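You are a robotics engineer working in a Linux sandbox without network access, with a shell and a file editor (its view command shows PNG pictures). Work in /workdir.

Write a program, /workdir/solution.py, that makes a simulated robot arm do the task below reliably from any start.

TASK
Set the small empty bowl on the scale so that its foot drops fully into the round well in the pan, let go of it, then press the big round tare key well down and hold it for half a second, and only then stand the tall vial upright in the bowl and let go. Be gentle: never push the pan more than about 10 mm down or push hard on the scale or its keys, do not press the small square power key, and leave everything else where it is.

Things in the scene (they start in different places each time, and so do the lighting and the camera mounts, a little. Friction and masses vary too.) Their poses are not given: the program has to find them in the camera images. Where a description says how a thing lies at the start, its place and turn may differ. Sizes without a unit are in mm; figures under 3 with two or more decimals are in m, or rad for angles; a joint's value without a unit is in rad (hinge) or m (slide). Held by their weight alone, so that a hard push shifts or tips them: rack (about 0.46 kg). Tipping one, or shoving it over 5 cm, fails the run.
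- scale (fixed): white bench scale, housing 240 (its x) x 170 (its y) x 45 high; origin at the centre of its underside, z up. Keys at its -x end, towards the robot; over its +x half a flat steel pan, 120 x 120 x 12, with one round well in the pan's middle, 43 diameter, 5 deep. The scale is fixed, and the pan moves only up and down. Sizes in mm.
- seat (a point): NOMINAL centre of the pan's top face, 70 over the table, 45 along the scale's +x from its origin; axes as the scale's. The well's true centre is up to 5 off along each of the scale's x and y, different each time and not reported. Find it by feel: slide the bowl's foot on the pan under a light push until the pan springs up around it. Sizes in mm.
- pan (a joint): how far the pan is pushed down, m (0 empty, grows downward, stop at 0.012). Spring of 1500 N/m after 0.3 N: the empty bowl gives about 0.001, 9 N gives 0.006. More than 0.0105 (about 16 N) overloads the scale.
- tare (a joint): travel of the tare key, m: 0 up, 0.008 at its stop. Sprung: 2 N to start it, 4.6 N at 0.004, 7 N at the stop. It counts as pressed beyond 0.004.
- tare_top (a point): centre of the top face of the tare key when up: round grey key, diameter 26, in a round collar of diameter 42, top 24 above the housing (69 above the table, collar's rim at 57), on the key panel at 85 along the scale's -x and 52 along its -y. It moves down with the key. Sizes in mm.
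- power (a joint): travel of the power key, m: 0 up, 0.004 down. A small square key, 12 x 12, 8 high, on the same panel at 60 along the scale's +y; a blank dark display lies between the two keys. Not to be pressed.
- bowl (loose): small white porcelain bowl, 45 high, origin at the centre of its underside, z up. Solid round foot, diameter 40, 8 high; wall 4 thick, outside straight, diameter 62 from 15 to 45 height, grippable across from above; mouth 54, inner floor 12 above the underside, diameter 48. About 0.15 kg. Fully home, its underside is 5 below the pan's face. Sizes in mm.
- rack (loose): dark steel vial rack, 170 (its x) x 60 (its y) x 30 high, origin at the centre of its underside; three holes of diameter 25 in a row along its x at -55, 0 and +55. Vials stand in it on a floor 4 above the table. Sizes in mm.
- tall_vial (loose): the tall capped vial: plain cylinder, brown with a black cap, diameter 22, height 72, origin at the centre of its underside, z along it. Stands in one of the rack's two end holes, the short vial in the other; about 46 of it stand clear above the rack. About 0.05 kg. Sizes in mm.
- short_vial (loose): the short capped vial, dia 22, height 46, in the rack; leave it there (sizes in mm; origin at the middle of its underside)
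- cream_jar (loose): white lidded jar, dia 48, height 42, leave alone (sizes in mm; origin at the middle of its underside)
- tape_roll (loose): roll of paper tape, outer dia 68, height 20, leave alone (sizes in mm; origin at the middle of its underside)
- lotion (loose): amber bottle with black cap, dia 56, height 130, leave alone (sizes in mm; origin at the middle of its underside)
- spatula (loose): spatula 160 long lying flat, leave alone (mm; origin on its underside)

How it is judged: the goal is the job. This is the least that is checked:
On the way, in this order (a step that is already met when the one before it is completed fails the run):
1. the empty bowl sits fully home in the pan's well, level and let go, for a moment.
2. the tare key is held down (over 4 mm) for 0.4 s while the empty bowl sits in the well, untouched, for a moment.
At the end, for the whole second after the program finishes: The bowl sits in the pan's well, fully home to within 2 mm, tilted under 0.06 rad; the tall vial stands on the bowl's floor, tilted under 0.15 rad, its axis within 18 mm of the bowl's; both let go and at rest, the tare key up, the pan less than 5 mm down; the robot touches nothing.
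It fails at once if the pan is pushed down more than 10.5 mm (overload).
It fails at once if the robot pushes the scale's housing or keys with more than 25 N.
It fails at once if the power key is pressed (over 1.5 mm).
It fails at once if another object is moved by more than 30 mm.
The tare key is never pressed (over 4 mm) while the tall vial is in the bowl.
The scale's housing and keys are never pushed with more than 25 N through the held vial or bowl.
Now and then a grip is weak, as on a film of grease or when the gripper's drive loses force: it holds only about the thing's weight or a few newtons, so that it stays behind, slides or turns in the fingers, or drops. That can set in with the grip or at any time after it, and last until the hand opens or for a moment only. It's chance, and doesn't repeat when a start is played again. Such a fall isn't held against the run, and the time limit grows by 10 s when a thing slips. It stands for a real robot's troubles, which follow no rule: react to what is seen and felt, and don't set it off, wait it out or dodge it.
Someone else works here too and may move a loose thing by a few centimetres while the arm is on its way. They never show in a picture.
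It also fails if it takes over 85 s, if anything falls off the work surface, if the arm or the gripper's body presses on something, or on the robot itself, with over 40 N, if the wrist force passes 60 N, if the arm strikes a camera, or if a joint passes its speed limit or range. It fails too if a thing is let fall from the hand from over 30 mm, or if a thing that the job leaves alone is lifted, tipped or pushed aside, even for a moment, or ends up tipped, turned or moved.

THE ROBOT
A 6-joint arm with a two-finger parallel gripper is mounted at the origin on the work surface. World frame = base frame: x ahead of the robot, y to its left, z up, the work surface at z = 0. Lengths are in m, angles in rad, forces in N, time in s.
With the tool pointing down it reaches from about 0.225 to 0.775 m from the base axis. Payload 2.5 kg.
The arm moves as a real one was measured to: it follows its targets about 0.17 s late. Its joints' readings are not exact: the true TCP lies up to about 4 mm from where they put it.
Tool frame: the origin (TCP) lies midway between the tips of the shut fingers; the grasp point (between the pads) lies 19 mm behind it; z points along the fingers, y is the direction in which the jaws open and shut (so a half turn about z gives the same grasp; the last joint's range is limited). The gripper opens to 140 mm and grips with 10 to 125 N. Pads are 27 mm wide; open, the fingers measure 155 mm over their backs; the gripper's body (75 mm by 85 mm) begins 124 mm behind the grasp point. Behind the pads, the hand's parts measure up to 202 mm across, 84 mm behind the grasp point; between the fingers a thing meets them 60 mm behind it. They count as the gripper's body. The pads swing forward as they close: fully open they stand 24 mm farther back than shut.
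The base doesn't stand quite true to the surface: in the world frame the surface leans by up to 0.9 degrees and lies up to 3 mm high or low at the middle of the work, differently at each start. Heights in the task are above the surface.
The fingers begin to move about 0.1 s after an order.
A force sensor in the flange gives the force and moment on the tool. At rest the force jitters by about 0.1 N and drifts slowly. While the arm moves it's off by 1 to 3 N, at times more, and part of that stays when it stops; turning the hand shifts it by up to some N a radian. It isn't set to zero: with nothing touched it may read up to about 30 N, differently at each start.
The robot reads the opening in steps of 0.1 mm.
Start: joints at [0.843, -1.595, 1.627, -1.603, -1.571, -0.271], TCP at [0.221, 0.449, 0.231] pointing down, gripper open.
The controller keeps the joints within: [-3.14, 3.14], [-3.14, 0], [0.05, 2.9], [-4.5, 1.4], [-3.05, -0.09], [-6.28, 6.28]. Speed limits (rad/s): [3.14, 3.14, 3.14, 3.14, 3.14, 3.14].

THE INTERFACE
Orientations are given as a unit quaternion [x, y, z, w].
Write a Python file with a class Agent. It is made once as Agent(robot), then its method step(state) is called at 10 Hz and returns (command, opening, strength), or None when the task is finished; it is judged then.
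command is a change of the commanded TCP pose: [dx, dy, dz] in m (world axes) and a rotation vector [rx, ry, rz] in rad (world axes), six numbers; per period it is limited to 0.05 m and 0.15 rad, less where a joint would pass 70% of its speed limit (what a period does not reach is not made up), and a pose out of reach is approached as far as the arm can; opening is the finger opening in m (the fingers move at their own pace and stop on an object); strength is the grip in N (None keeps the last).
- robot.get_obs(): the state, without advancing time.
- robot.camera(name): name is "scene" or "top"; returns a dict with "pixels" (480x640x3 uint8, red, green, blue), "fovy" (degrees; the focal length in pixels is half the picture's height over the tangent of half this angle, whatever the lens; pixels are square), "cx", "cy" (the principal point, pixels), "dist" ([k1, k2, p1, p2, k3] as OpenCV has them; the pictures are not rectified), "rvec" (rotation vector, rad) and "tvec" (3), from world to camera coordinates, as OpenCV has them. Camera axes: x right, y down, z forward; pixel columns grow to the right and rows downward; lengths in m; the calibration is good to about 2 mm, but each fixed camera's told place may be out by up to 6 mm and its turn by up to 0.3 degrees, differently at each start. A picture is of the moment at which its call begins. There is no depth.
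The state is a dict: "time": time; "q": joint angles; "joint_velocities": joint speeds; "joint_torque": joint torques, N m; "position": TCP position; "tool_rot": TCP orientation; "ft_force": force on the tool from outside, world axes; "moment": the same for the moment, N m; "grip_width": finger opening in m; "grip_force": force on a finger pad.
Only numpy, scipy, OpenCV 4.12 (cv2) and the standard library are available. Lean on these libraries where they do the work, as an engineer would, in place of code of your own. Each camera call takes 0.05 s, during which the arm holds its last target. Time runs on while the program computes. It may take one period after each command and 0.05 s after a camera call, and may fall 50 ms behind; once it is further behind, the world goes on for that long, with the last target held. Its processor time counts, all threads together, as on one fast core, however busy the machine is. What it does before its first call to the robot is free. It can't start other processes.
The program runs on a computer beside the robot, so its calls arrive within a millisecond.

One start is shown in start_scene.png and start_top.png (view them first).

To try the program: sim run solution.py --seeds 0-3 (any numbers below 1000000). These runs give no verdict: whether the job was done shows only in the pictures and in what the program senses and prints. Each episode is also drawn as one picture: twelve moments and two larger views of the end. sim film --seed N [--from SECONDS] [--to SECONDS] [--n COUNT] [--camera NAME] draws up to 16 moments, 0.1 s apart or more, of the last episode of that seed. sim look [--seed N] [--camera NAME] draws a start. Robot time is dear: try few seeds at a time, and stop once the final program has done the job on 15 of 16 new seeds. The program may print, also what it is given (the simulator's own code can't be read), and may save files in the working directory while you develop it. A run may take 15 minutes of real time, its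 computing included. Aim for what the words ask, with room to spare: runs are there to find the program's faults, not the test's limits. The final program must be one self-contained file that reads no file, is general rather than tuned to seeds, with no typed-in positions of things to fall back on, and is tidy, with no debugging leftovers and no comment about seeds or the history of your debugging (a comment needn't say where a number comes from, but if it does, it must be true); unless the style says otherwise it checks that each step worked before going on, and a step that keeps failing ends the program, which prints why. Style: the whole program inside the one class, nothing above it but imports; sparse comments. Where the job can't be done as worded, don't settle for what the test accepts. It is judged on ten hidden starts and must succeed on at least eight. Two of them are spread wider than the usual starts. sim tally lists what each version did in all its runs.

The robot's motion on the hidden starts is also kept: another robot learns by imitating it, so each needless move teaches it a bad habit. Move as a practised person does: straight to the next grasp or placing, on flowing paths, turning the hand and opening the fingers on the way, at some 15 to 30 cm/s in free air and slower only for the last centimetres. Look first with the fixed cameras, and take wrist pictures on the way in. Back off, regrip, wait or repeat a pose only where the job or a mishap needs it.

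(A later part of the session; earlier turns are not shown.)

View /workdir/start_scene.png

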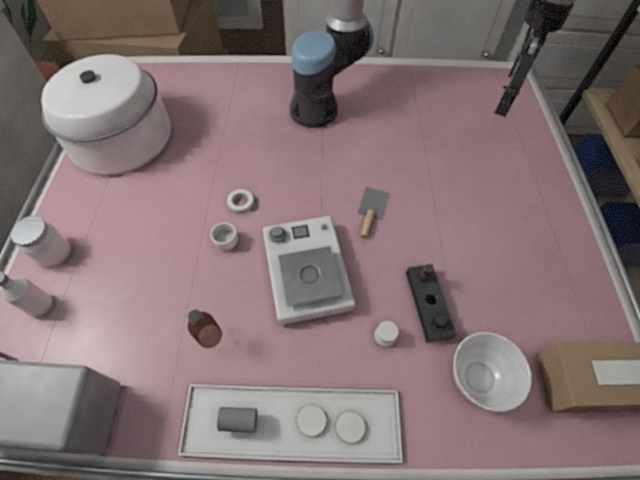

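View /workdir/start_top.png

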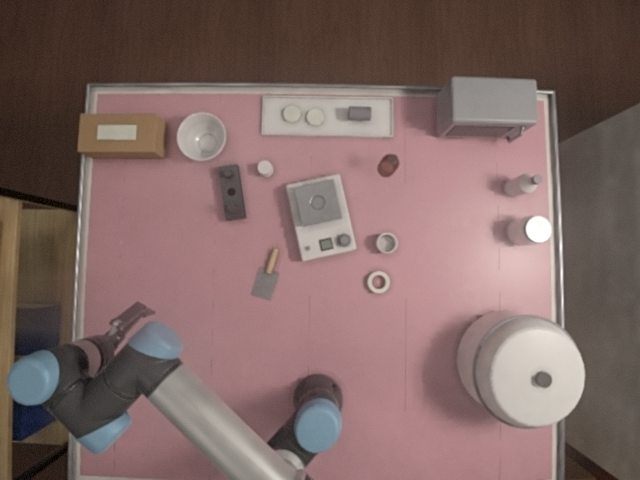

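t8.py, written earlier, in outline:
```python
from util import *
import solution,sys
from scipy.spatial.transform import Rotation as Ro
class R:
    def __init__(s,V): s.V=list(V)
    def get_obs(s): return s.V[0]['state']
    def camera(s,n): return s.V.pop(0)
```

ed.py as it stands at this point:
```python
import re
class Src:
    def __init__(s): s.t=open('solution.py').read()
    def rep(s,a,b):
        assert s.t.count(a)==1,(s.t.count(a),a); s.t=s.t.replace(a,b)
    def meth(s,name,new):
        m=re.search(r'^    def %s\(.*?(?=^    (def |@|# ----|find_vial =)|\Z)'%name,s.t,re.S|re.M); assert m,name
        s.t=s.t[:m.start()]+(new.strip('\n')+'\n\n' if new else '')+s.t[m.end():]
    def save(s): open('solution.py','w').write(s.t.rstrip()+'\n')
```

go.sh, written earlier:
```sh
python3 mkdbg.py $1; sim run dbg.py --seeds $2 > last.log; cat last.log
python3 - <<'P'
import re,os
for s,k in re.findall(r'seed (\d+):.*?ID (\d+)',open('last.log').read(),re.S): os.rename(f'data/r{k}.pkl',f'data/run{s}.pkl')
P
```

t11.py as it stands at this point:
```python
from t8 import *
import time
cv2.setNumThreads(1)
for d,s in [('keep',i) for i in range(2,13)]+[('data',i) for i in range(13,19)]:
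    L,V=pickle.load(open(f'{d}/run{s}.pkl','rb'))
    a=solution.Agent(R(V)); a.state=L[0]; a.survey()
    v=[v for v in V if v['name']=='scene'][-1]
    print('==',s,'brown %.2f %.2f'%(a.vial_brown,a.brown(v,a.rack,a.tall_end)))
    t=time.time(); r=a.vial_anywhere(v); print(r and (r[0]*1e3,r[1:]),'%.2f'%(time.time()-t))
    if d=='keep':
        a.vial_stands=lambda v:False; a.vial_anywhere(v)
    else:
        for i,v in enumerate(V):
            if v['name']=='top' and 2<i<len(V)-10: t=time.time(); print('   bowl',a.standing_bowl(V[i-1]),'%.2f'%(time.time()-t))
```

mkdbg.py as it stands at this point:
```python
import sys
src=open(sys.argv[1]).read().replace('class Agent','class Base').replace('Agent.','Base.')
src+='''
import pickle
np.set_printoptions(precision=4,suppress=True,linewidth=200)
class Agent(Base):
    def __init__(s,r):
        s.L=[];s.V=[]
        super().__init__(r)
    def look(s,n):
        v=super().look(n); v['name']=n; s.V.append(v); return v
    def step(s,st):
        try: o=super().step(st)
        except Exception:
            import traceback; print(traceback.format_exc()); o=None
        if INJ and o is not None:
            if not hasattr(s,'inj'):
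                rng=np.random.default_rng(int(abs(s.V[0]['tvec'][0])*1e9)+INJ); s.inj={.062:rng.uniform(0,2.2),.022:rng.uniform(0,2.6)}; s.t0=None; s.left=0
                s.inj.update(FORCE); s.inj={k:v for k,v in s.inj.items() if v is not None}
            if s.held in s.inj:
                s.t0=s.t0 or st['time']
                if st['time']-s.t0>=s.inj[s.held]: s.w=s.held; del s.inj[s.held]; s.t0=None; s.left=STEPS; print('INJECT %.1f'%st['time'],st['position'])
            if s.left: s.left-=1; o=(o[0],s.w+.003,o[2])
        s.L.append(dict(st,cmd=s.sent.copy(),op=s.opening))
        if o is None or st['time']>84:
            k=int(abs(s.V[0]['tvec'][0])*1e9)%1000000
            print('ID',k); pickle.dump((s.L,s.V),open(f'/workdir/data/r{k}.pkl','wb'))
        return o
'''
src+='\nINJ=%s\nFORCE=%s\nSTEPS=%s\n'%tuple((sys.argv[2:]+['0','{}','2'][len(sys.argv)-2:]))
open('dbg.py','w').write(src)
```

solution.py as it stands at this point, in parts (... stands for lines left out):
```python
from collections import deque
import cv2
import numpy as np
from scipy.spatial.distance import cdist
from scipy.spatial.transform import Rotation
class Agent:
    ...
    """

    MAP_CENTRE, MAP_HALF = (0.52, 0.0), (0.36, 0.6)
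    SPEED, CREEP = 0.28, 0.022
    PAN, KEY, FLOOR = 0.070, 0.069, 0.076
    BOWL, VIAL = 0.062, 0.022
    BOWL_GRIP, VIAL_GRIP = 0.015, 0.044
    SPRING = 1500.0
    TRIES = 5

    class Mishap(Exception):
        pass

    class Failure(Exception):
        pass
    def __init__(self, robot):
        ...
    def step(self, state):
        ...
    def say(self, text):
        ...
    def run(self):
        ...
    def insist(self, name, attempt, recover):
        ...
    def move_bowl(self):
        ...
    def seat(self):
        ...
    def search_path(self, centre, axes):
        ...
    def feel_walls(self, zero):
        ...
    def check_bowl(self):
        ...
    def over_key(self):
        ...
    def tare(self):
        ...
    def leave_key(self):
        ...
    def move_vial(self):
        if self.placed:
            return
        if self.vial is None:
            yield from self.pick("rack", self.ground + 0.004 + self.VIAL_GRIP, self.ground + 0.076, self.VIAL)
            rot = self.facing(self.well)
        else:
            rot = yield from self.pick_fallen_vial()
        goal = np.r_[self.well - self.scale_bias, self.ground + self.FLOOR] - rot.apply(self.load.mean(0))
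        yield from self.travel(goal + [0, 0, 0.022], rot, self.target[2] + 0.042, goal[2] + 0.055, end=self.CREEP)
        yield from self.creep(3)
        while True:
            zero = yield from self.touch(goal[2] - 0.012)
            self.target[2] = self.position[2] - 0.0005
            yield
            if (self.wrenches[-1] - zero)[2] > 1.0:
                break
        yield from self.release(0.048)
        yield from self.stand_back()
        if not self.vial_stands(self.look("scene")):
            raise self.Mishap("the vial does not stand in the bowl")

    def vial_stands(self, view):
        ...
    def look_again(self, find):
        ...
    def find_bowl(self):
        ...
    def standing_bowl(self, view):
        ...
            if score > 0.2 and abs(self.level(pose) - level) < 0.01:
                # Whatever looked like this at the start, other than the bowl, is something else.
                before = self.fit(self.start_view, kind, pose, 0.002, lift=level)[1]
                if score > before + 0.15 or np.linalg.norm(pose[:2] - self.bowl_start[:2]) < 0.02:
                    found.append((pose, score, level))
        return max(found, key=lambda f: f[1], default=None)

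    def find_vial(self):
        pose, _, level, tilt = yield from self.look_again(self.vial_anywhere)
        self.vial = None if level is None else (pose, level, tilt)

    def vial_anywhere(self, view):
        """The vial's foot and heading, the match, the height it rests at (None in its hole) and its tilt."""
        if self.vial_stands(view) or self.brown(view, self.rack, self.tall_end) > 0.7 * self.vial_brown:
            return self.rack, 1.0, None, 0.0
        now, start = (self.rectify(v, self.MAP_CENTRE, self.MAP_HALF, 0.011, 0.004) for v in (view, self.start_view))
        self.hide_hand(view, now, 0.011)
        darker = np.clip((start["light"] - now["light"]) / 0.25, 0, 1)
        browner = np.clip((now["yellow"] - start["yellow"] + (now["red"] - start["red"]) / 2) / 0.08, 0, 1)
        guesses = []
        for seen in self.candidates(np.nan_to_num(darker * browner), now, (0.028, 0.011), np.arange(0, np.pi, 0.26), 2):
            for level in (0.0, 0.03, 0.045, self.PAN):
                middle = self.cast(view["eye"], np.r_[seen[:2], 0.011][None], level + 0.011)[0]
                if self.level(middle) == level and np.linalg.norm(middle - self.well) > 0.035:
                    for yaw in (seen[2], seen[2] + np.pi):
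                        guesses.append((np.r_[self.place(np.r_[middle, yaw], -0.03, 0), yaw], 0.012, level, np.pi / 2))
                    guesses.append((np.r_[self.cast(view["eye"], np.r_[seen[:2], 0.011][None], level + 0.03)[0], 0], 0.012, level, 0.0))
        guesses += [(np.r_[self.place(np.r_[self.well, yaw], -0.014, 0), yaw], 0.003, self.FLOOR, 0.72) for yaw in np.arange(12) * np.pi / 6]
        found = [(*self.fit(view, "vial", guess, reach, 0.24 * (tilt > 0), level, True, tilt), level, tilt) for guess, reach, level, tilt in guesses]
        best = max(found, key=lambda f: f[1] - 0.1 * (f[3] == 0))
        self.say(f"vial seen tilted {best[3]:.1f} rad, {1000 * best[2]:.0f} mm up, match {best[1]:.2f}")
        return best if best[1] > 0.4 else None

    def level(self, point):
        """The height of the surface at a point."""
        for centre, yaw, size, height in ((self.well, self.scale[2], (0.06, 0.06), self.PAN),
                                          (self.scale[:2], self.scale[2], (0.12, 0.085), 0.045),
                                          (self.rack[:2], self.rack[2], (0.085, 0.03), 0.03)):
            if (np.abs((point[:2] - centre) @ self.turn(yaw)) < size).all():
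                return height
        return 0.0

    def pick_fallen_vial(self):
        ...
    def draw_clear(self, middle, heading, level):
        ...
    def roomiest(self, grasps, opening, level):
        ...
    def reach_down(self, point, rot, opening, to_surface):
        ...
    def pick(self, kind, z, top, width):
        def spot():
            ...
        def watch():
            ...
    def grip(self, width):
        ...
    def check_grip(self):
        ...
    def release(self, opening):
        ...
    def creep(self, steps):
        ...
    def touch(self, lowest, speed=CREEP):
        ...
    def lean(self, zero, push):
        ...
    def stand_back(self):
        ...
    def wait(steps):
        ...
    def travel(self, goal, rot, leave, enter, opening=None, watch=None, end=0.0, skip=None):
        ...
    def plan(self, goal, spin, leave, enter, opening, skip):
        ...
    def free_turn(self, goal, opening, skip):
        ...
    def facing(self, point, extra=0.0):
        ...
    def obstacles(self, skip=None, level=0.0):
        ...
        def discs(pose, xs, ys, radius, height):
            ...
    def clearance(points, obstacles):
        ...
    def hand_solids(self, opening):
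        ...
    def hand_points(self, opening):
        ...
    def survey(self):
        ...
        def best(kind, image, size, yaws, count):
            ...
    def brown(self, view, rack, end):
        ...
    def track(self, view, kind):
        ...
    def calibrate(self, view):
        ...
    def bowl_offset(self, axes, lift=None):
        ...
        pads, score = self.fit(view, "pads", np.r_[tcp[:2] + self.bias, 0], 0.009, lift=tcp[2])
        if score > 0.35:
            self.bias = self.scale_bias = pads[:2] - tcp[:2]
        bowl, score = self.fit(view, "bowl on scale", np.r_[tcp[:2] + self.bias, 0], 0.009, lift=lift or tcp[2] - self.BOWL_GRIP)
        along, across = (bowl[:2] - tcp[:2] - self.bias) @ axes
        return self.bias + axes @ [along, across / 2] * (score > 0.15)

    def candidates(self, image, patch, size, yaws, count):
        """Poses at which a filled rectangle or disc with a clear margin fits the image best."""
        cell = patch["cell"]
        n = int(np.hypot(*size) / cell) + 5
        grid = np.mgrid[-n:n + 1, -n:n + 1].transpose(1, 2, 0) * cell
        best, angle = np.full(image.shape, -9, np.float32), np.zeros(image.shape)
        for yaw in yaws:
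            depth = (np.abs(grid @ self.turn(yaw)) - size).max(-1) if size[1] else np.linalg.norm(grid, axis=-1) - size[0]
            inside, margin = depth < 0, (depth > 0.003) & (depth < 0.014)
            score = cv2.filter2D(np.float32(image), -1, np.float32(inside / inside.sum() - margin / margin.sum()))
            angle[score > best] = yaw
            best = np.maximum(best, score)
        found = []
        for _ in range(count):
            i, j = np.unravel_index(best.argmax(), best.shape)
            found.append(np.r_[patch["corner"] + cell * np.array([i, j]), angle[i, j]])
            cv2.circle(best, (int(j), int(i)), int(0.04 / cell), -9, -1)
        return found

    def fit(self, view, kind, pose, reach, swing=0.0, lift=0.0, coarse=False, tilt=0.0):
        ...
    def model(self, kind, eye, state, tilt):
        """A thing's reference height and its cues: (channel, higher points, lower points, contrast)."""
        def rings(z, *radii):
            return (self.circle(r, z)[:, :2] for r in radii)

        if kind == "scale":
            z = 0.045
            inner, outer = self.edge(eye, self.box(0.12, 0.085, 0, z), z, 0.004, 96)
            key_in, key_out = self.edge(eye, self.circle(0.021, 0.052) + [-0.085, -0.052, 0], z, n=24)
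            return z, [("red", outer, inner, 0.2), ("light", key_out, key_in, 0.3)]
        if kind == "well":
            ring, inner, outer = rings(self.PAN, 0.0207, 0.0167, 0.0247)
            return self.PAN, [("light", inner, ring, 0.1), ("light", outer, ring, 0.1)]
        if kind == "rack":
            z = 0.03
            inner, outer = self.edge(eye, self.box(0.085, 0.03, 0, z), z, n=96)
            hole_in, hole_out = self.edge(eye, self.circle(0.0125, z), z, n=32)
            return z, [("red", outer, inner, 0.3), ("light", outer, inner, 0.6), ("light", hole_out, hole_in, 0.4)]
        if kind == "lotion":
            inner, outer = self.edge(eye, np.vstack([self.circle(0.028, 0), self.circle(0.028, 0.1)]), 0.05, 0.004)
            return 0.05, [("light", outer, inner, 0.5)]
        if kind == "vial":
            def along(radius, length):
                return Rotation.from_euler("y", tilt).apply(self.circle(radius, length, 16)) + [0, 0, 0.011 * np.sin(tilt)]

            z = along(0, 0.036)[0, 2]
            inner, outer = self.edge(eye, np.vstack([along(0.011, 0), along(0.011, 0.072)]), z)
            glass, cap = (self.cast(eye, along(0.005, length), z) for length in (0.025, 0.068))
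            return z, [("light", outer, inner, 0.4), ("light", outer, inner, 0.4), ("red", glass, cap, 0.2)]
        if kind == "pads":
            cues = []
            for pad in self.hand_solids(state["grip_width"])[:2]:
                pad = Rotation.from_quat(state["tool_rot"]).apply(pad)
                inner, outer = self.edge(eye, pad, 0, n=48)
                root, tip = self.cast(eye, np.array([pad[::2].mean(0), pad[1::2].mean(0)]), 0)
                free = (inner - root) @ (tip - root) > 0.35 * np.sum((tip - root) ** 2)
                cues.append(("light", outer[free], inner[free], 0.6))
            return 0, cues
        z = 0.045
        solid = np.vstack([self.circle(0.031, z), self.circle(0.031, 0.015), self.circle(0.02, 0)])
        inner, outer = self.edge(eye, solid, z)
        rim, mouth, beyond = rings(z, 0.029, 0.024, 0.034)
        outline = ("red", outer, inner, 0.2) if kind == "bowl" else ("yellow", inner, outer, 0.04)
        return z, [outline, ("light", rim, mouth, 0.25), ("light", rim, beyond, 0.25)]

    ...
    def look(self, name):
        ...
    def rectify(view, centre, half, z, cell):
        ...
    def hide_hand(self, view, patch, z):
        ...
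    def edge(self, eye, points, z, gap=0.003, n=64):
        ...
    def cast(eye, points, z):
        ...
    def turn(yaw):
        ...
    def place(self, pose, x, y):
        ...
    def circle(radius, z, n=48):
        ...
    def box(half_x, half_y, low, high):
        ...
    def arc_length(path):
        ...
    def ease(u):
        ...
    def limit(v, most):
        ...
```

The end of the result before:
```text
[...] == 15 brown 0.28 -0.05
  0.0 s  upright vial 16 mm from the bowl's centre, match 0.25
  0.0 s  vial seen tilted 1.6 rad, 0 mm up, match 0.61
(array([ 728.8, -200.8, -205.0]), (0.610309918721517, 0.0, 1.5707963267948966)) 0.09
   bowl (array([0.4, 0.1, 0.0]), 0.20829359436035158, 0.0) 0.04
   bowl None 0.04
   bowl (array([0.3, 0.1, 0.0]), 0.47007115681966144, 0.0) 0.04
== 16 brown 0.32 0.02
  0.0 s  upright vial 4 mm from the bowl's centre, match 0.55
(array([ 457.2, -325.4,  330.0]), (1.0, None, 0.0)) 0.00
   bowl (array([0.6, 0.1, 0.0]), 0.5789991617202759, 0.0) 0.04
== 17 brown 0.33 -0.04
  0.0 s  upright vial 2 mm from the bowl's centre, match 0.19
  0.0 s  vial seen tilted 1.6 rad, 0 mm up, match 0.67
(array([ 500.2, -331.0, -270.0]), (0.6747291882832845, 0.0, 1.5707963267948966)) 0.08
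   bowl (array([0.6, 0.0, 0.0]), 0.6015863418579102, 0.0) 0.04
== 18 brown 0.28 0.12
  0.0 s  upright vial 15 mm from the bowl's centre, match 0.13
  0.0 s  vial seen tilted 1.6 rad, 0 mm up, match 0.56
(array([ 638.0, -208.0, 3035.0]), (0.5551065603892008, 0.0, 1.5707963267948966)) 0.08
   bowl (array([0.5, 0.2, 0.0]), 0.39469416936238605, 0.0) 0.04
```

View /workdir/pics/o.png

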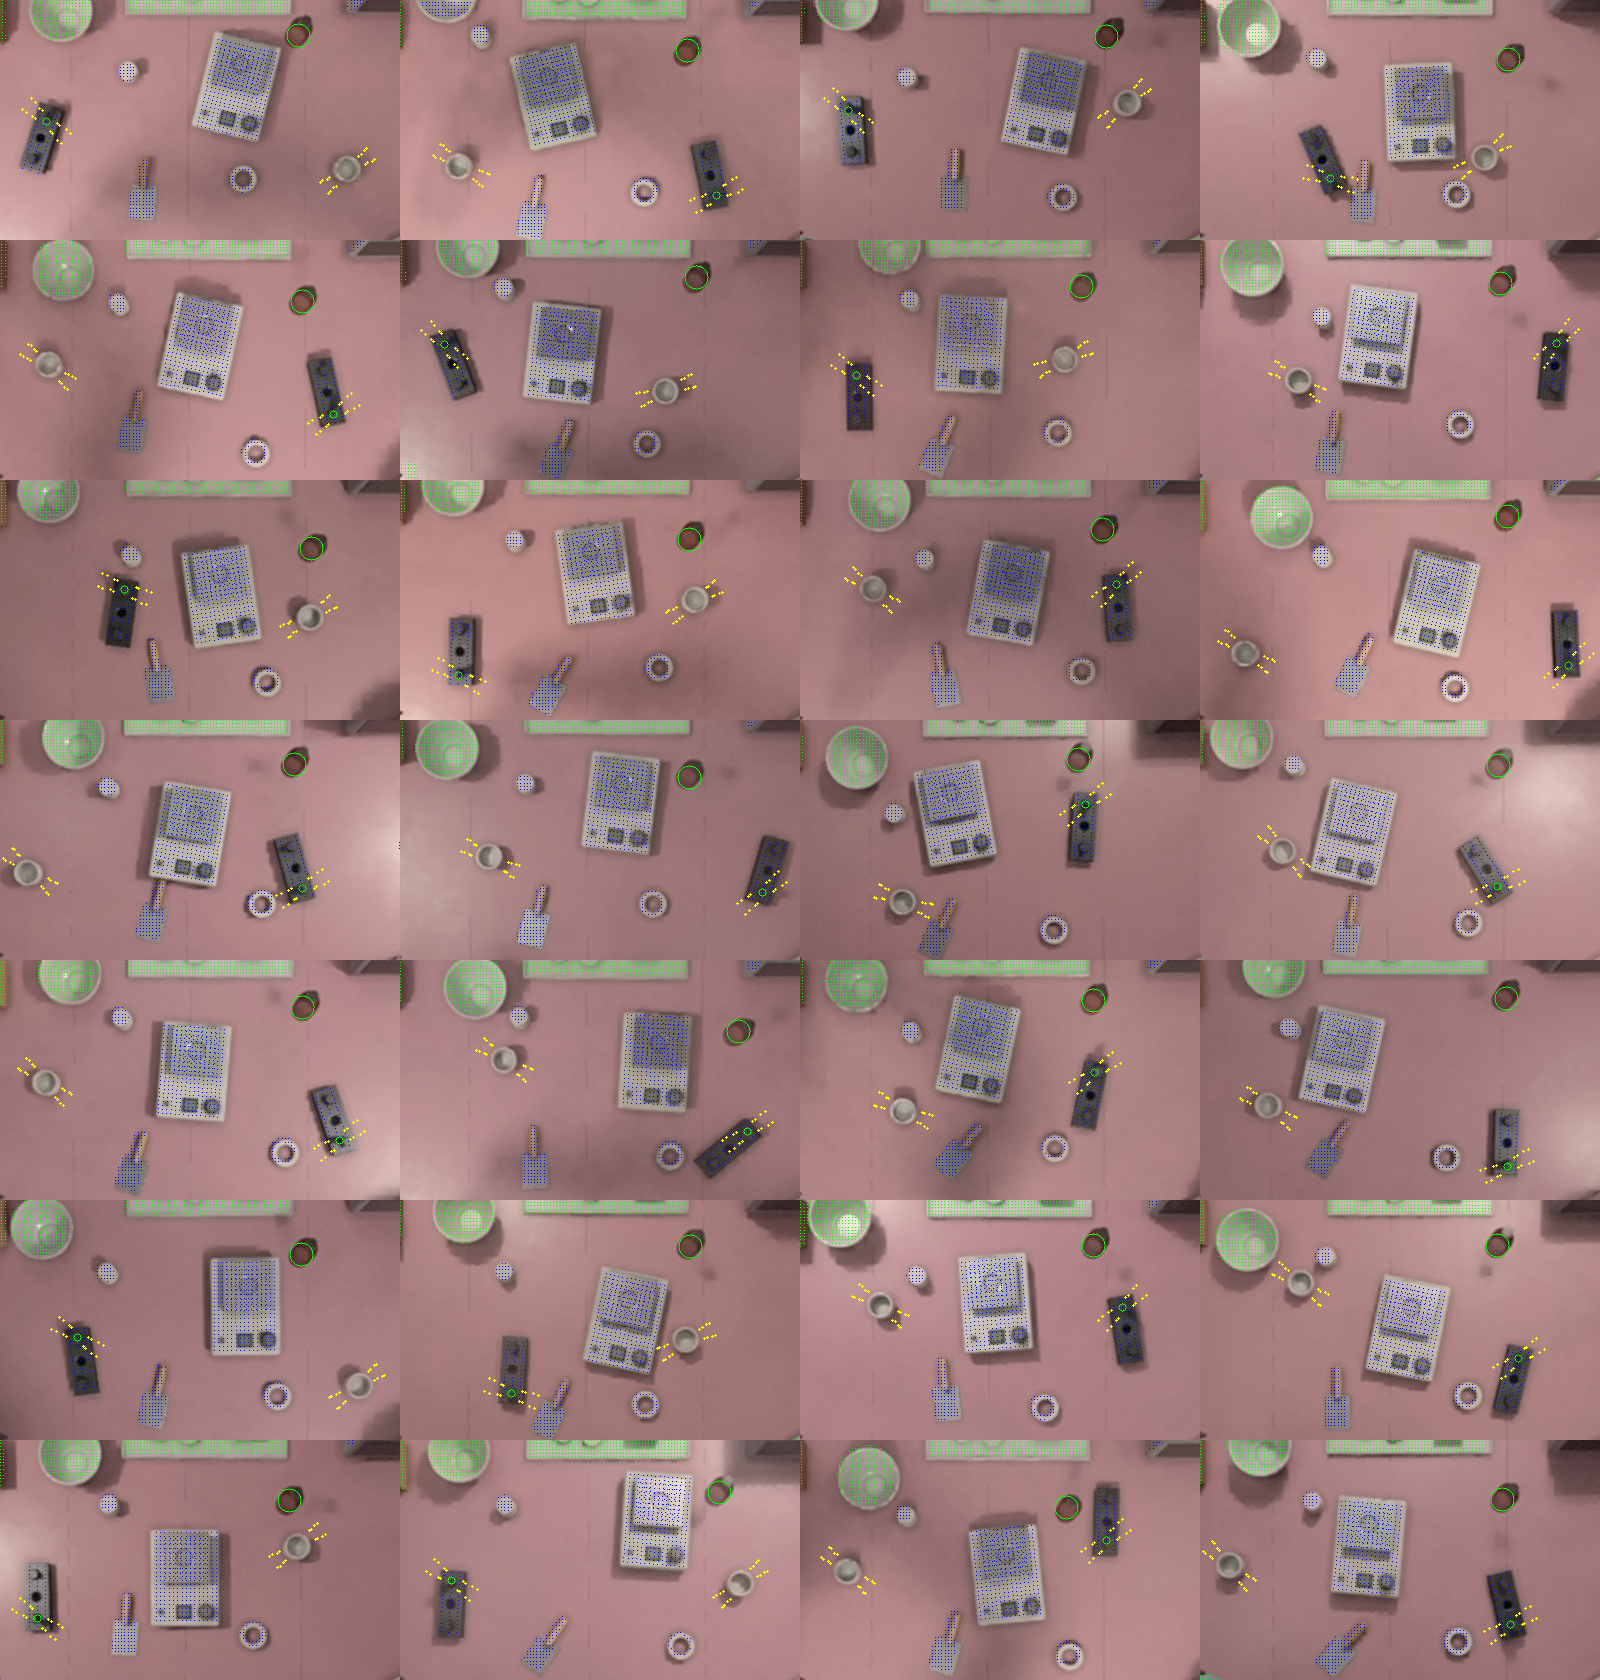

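```bash
cd /workdir; cat > t12.py <<'E'
from t8 import *
T=[];U=[]
for d,s in [('keep',i) for i in range(2,13)]+[('data',16)]:
    L,V=pickle.load(open(f'{d}/run{s}.pkl','rb'))
    a=solution.Agent(R(V)); a.state=L[0]; a.survey()
    v=[v for v in V if v['name']=='scene'][-1]; c=a.well
    o=ortho(v,.112,c[0]-.06,c[0]+.06,c[1]-.06,c[1]+.06,.0004)[:300,:300]
    p=a.rectify(v,c,(.06,.06),.112,.0004)
    T.append((255*(o/255)**.8).astype(np.uint8)); U.append(cv2.cvtColor(np.clip(p['red'][::-1,::-1][:300,:300]*600+40,0,255).astype(np.uint8),8))
cv2.imwrite('pics/o.png',np.vstack([np.hstack(x) for x in (T[:6],U[:6],T[6:],U[6:])])[...,::-1])
E
python3 t12.py
```

View /workdir/pics/o.png

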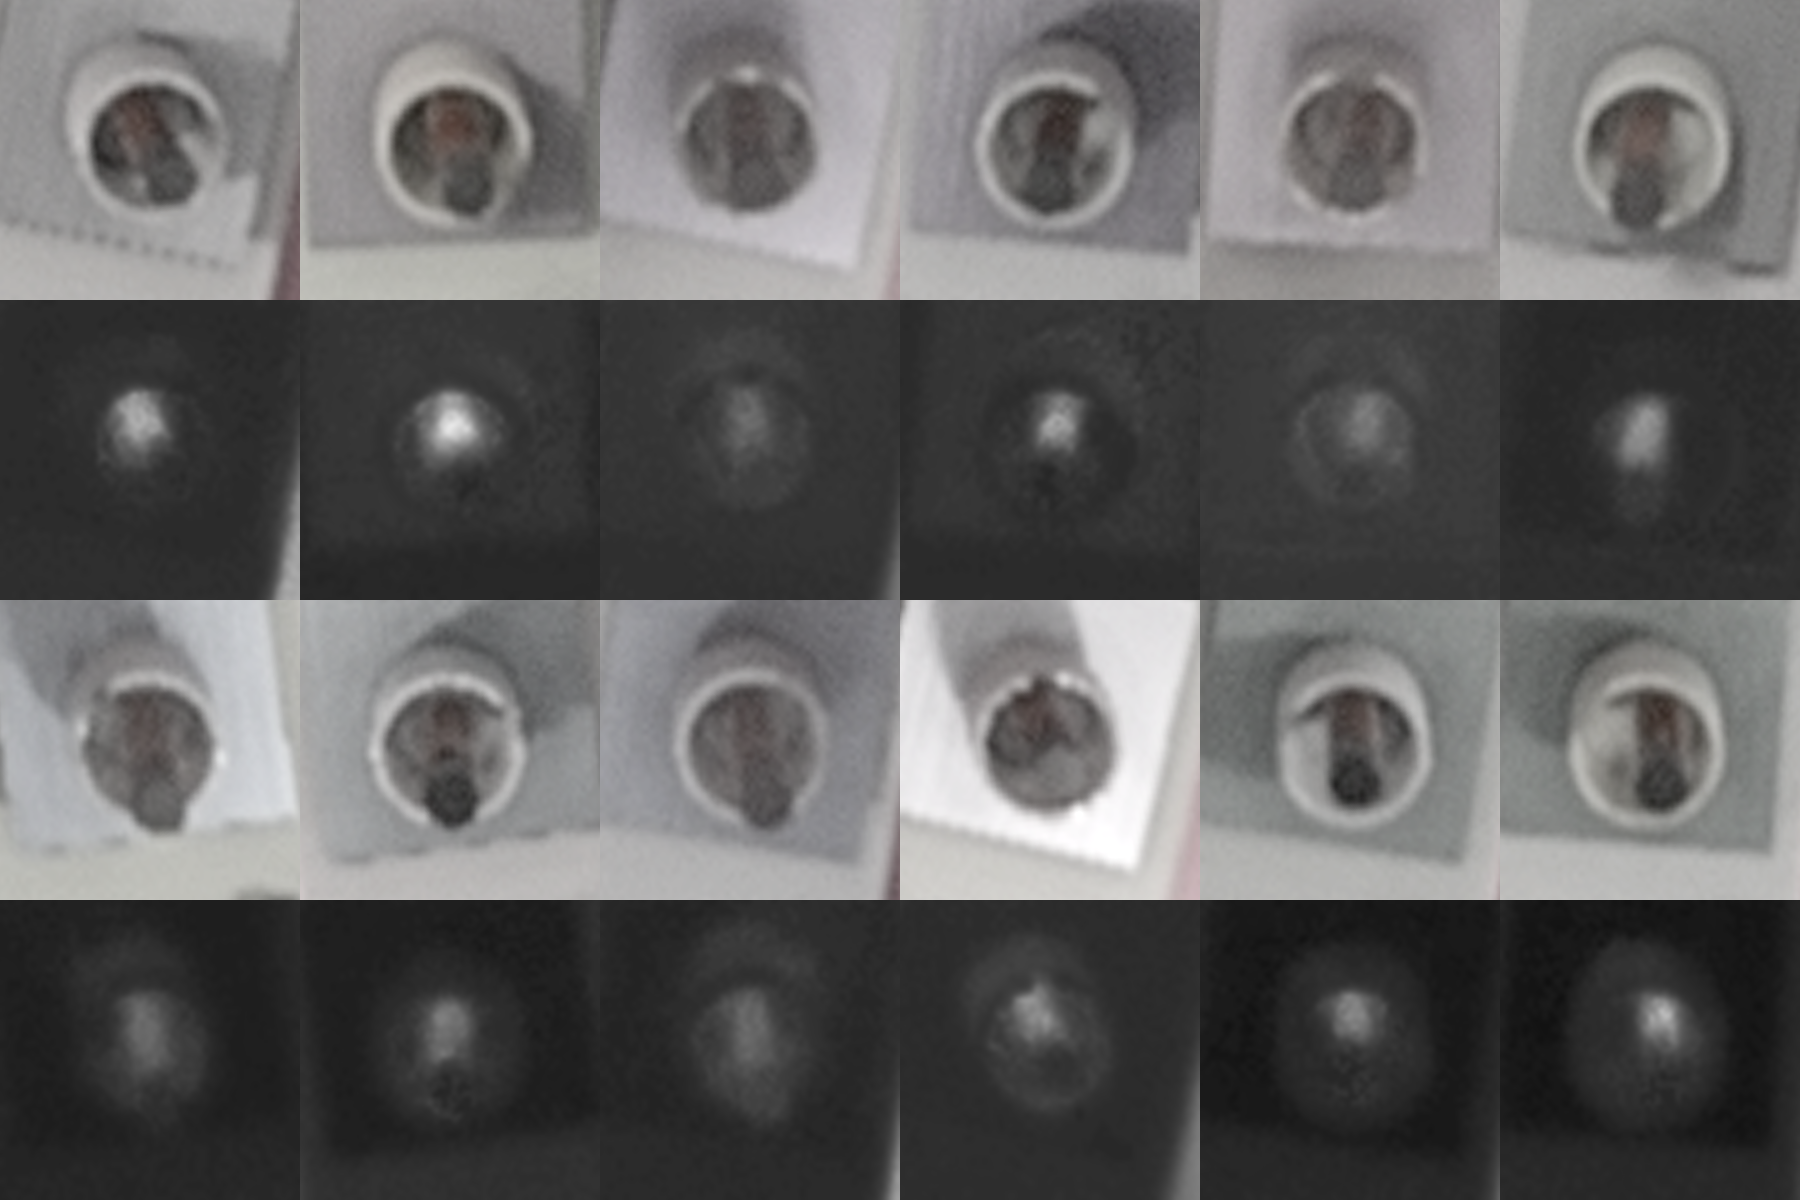

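```bash
cd /workdir; python3 - <<'E'
from ed import Src
s=Src()
s.meth('vial_stands','''
    def vial_in_bowl(self, view):
        """The vial's foot and heading and its tilt, if brown glass shows in the bowl."""
        red = cv2.blur(self.rectify(view, self.well, (0.04, 0.04), 0.11, 0.001)["red"], (9, 9))
        if red[15:-15, 15:-15].max() - np.median(red) < 0.045:
            return None
        # A leaning vial's cap sticks out over the rim.
        poses = [np.r_[self.place(np.r_[self.well, yaw], -0.014, 0), yaw] for yaw in np.arange(12) * np.pi / 6]
        pose, score = max((self.fit(view, "cap", p, 0.003, 0.24, self.FLOOR, True, self.LEAN) for p in poses), key=lambda f: f[1])
        self.say(f"glass {red[15:-15, 15:-15].max() - np.median(red):.3f} lean {score:.2f} {pose[2]:.1f}")
        self.placed = score < 0.55
        return pose, 0.0 if self.placed else self.LEAN
''')
s.rep('''        if not self.vial_stands(self.look("scene")):
''','''        self.vial_in_bowl(self.look("scene"))
        if not self.placed:
''')
s.rep("    SPRING = 1500.0\n","    SPRING, LEAN = 1500.0, 0.75\n")
s.meth('find_vial','''
    def find_vial(self):
        pose, level, tilt = yield from self.look_again(self.vial_anywhere)
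        self.vial = None if level is None else (pose, level, tilt)
''')
s.meth('vial_anywhere','''
    def vial_anywhere(self, view):
        """The vial's foot and heading, the height it rests at (None in its hole) and its tilt."""
        in_bowl = self.vial_in_bowl(view)
        if in_bowl:
            return in_bowl[0], self.FLOOR, in_bowl[1]
        now, start = (self.rectify(v, self.MAP_CENTRE, self.MAP_HALF, 0.011, 0.004) for v in (view, self.start_view))
        self.hide_hand(view, now, 0.011)
        darker = np.clip((start["light"] - now["light"]) / 0.25, 0, 1)
        browner = np.clip((now["yellow"] - start["yellow"] + (now["red"] - start["red"]) / 2) / 0.08, 0, 1)
        found = []
        for seen in self.candidates(np.nan_to_num(darker * browner), now, (0.028, 0.011), np.arange(0, np.pi, 0.26), 2, 0.25):
            for level in (0.0, 0.03, 0.045, self.PAN):
                middle, foot = (self.cast(view["eye"], np.r_[seen[:2], 0.011][None], level + z)[0] for z in (0.011, 0.03))
                guesses = [(np.r_[self.place(np.r_[middle, yaw], -0.03, 0), yaw], np.pi / 2) for yaw in (seen[2], seen[2] + np.pi)]
                if self.level(middle) == level and np.linalg.norm(foot - self.place(self.rack, self.tall_end, 0)) > 0.02:
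                    for guess, tilt in guesses + [(np.r_[foot, 0], 0.0)]:
                        pose, score = self.fit(view, "vial", guess, 0.012, 0.15 * tilt, level, True, tilt)
                        found.append((score - 0.1 * (tilt == 0), pose, level, tilt))
        score, *best = max(found, key=lambda f: f[0], default=(0,))
        if score > 0.35:
            return best
        if self.brown(view, self.rack, self.tall_end) > 0.7 * self.vial_brown:
            return self.rack, None, 0.0
        return None
''')
s.rep("def candidates(self, image, patch, size, yaws, count):","def candidates(self, image, patch, size, yaws, count, least=-1.0):")
s.rep('''        for _ in range(count):
            i, j''','''        while len(found) < count and best.max() > least:
            i, j''')
s.rep('if kind == "vial":','if kind in ("vial", "cap"):')
s.rep('''            inner, outer = self.edge(eye, np.vstack([along(0.011, 0), along(0.011, 0.072)]), z)
''','''            inner, outer = self.edge(eye, np.vstack([along(0.011, 0.05 * (kind == "cap")), along(0.011, 0.072)]), z)
            if kind == "cap":
                return z, [("light", outer, inner, 0.4)]
''')
s.save()
E
cat > t11.py <<'E'
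from t8 import *
import time
cv2.setNumThreads(1)
for d,s in [('keep',i) for i in range(2,13)]+[('data',i) for i in range(13,19)]:
    L,V=pickle.load(open(f'{d}/run{s}.pkl','rb'))
    a=solution.Agent(R(V)); a.state=L[0]; a.survey()
    v=[v for v in V if v['name']=='scene'][-1]
    t=time.time(); r=a.vial_anywhere(v); print(s,r and (r[0]*1e3,r[1:]),'%.2f'%(time.time()-t))
    v=[v for v in V if v['state']['grip_width']<.001][0]; r=a.vial_anywhere(v); print('    before:',r and r[1:])
E
OMP_NUM_THREADS=1 python3 t11.py
```

```text
  0.0 s  glass 0.194 lean 0.51 -0.2
2 (array([ 615.0, -109.0, -155.0]), (0.076, 0.0)) 0.02
    before: (None, 0.0)
  0.0 s  glass 0.259 lean 0.39 4.4
3 (array([ 612.7,  -19.1, 4427.4]), (0.076, 0.0)) 0.02
    before: (None, 0.0)
  0.0 s  glass 0.078 lean 0.40 0.4
4 (array([612.3, -21.6, 433.6]), (0.076, 0.0)) 0.02
    before: (None, 0.0)
  0.0 s  glass 0.161 lean 0.67 -0.2
5 (array([ 587.8,   91.3, -220.0]), (0.076, 0.75)) 0.02
    before: (None, 0.0)
  0.0 s  glass 0.093 lean 0.43 5.7
6 (array([ 624.1,   85.9, 5674.6]), (0.076, 0.0)) 0.02
    before: (None, 0.0)
  0.0 s  glass 0.159 lean 0.49 2.9
7 (array([ 668.3,   52.1, 2936.6]), (0.076, 0.0)) 0.02
    before: (None, 0.0)
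  0.0 s  glass 0.105 lean 0.47 5.9
8 (array([ 595.9,  -30.4, 5864.6]), (0.076, 0.0)) 0.02
    before: (None, 0.0)
  0.0 s  glass 0.127 lean 0.59 0.3
9 (array([634.8,  18.8, 310.0]), (0.076, 0.75)) 0.02
    before: (None, 0.0)
  0.0 s  glass 0.090 lean 0.45 0.3
10 (array([596.5, -35.7, 288.6]), (0.076, 0.0)) 0.02
    before: (None, 0.0)
  0.0 s  glass 0.139 lean 0.61 0.8
11 (array([ 573.9, -114.2,  752.2]), (0.076, 0.75)) 0.02
    before: (None, 0.0)
  0.0 s  glass 0.148 lean 0.42 2.4
12 (array([ 627.4,   -7.3, 2444.4]), (0.076, 0.0)) 0.02
    before: (None, 0.0)
13 (array([ 612.2, -185.2,   55.0]), [0.0, 1.5707963267948966]) 0.05
    before: (None, 0.0)
14 (array([ 668.6,  -12.8, 5026.6]), [0.0, 1.5707963267948966]) 0.06
    before: (None, 0.0)
15 (array([ 728.8, -200.8, -205.0]), [0.0, 1.5707963267948966]) 0.06
    before: (None, 0.0)
  0.0 s  glass 0.197 lean 0.58 5.8
16 (array([ 603.5,   29.7, 5784.6]), (0.076, 0.75)) 0.02
    before: (None, 0.0)
17 (array([ 500.2, -331.0, -270.0]), [0.0, 1.5707963267948966]) 0.05
    before: (None, 0.0)
18 (array([ 638.0, -208.0, 3035.0]), [0.0, 1.5707963267948966]) 0.06
    before: (None, 0.0)
```

```bash
cd /workdir; python3 - <<'E'
from ed import Src
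s=Src()
s.rep('''                return z, [("light", outer, inner, 0.4)]
''','''                rim = self.cast(eye, self.circle(0.029, 0.033, 72) + [0.014, 0, 0], z)
                mouth = rim.mean(0)
                out = np.linalg.norm(inner - mouth, axis=1) > 0.027
                i = np.argmax((rim - mouth) @ (inner.mean(0) - mouth)) + np.array([-1, 0, 1])
                covered, beside = rim[np.r_[i, i] % 72], rim[np.r_[i - 7, i + 7] % 72]
                return z, [("light", beside, covered, 0.4)] + [("light", outer[out], inner[out], 0.4)] * int(out.any())
''')
s.save()
E
OMP_NUM_THREADS=1 python3 t11.py | grep glass
python3 - <<'E'
m=open('mkdbg.py').read()
m=m.replace("    def look(s,n):","""    def release(s,op):
        if FORCE.get('tip') and op==.048:
            a=FORCE.pop('tip')+s.well[0]*1e4; d=np.array([np.cos(a),np.sin(a),0]); foot=s.target+s.rot.apply(s.load.mean(0))-.004*d+[0,0,.008]; r0=s.rot
            for k in range(1,13):
                s.rot=Rotation.from_rotvec(np.cross([0,0,1],d)*.42*min(k/8,1))*r0; s.target=foot-s.rot.apply(s.load.mean(0)); yield
            print('TIP',a%(2*np.pi)); yield from super().release(.07); yield from s.wait(5); return
        yield from super().release(op)
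    def look(s,n):""")
open('mkdbg.py','w').write(m)
E
sh go.sh solution.py 19-21 1 "{.062:None,.022:None,'tip':1}" 2 | grep -v -e ID
```

```text
  0.0 s  glass 0.194 lean 0.84 -0.0
  0.0 s  glass 0.259 lean 0.85 0.6
  0.0 s  glass 0.078 lean 0.68 0.1
  0.0 s  glass 0.161 lean 0.94 5.9
  0.0 s  glass 0.093 lean 0.63 5.9
  0.0 s  glass 0.159 lean 0.89 6.0
  0.0 s  glass 0.105 lean 0.83 0.4
  0.0 s  glass 0.127 lean 0.80 0.2
  0.0 s  glass 0.090 lean 0.82 -0.1
  0.0 s  glass 0.139 lean 0.85 0.5
  0.0 s  glass 0.148 lean 0.89 0.2
  0.0 s  glass 0.197 lean 0.94 0.2
seed 19: ran (49.01 s, 0.16 s of it while the program computed)
  peaks (forces smoothed over 0.04 s; joint_speed as a share of its limit): {'wrist_N': 6.76, 'joint_speed': 0.47}
  printed:
      3.9 s  gripped at 60.1 mm
      4.4 s  seating the bowl: it slipped out of the fingers
      8.0 s  gripped at 59.4 mm
     12.0 s  the foot dropped 4.5 mm into the well
     13.7 s  bowl let go 3.0 mm from the well's centre, match 0.53
     15.6 s  tare key held 6.3 mm down with 5.4 N
     18.6 s  gripped at 20.0 mm
    TIP 4.628561725931753
     25.5 s  glass 0.302 lean 0.92 4.4
     25.5 s  placing the vial: the vial does not stand in the bowl
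     25.8 s  glass 0.296 lean 0.92 4.7
     26.1 s  glass 0.304 lean 0.92 4.5
     26.3 s  glass 0.302 lean 0.92 4.5
     26.6 s  glass 0.299 lean 0.92 4.5
     26.8 s  glass 0.307 lean 0.92 4.5
     30.3 s  gripped at 21.9 mm
     35.2 s  glass 0.199 lean 0.91 5.6
     35.2 s  placing the vial: the vial does not stand in the bowl
     35.5 s  glass 0.200 lean 0.90 5.6
     35.8 s  glass 0.208 lean 0.92 5.6
     38.7 s  placing the vial: the fingers missed it
     40.1 s  glass 0.163 lean 0.88 5.7
     40.4 s  glass 0.163 lean 0.88 5.7
     42.6 s  placing the vial: the fingers missed it
     44.0 s  glass 0.158 lean 0.88 5.7
     44.3 s  glass 0.158 lean 0.87 5.6
     46.5 s  placing the vial: the fingers missed it
     47.7 s  giving up: placing the vial failed 5 times
seed 20: ran (56.13 s, 0.17 s of it while the program computed)
  peaks (forces smoothed over 0.04 s; joint_speed as a share of its limit): {'wrist_N': 6.75, 'joint_speed': 0.47}; upsets: ['bowl was moved 26 mm at 2.8 s']
  printed:
      2.8 s  the bowl has moved by 26 mm
      4.6 s  gripped at 60.9 mm
      9.3 s  the foot dropped 4.8 mm into the well
     11.0 s  bowl let go 0.8 mm from the well's centre, match 0.37
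     12.8 s  tare key held 6.3 mm down with 5.7 N
     16.0 s  gripped at 20.0 mm
    TIP 0.9503783150938361
     22.6 s  glass 0.280 lean 1.00 0.9
     22.6 s  placing the vial: the vial does not stand in the bowl
     22.9 s  glass 0.280 lean 1.00 0.9
     23.2 s  glass 0.276 lean 1.00 0.9
     25.3 s  gripped at 20.5 mm
     29.9 s  glass 0.133 lean 0.90 0.3
     29.9 s  placing the vial: the vial does not stand in the bowl
     30.3 s  glass 0.139 lean 0.91 0.3
     30.5 s  glass 0.144 lean 0.88 0.3
     33.2 s  gripped at 19.2 mm
     38.2 s  glass 0.293 lean 0.94 3.4
     38.2 s  placing the vial: the vial does not stand in the bowl
     38.5 s  glass 0.295 lean 0.94 3.4
     38.8 s  glass 0.293 lean 0.94 3.4
     40.6 s  gripped at 19.8 mm
     45.5 s  glass 0.129 lean 0.86 0.5
     45.5 s  placing the vial: the vial does not stand in the bowl
     45.9 s  glass 0.122 lean 0.87 0.5
     46.1 s  glass 0.127 lean 0.87 0.5
     49.7 s  gripped at 18.9 mm
     54.7 s  glass 0.302 lean 0.92 3.6
     54.7 s  placing the vial: the vial does not stand in the bowl
     54.8 s  giving up: placing the vial failed 5 times
seed 21: ran (43.43 s, 0.17 s of it while the program computed)
  peaks (forces smoothed over 0.04 s; joint_speed as a share of its limit): {'wrist_N': 6.01, 'joint_speed': 0.48}
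  printed:
      4.1 s  gripped at 60.4 mm
      8.1 s  the foot dropped 5.1 mm into the well
      9.8 s  bowl let go 0.7 mm from the well's centre, match 0.55
     11.7 s  tare key held 6.4 mm down with 6.5 N
     14.3 s  gripped at 20.1 mm
    TIP 5.868956586927418
     21.1 s  glass 0.258 lean 0.92 5.8
     21.1 s  placing the vial: the vial does not stand in the bowl
     21.5 s  glass 0.257 lean 0.92 5.8
     21.7 s  glass 0.259 lean 0.93 5.8
     24.2 s  gripped at 20.1 mm
     28.8 s  glass 0.216 lean 0.89 -0.1
     28.8 s  placing the vial: the vial does not stand in the bowl
     29.1 s  glass 0.236 lean 0.89 -0.1
     29.4 s  glass 0.218 lean 0.90 -0.1
     32.5 s  placing the vial: the fingers missed it
     33.9 s  glass 0.254 lean 0.97 0.3
     34.2 s  glass 0.255 lean 0.96 -0.0
     34.4 s  glass 0.251 lean 0.97 0.3
     34.7 s  glass 0.249 lean 0.97 0.3
     36.8 s  placing the vial: the fingers missed it
     38.4 s  glass 0.255 lean 0.97 0.3
     38.7 s  glass 0.242 lean 0.97 0.3
     40.6 s  gripped at 17.7 mm
     40.7 s  placing the vial: it slipped out of the fingers
     42.1 s  giving up: placing the vial failed 5 times
seed 19 drawn, picture: /workdir/pics/film_51_19.png
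seed 20 drawn, picture: /workdir/pics/film_51_20.png
seed 21 drawn, picture: /workdir/pics/film_51_21.png
3 run
```

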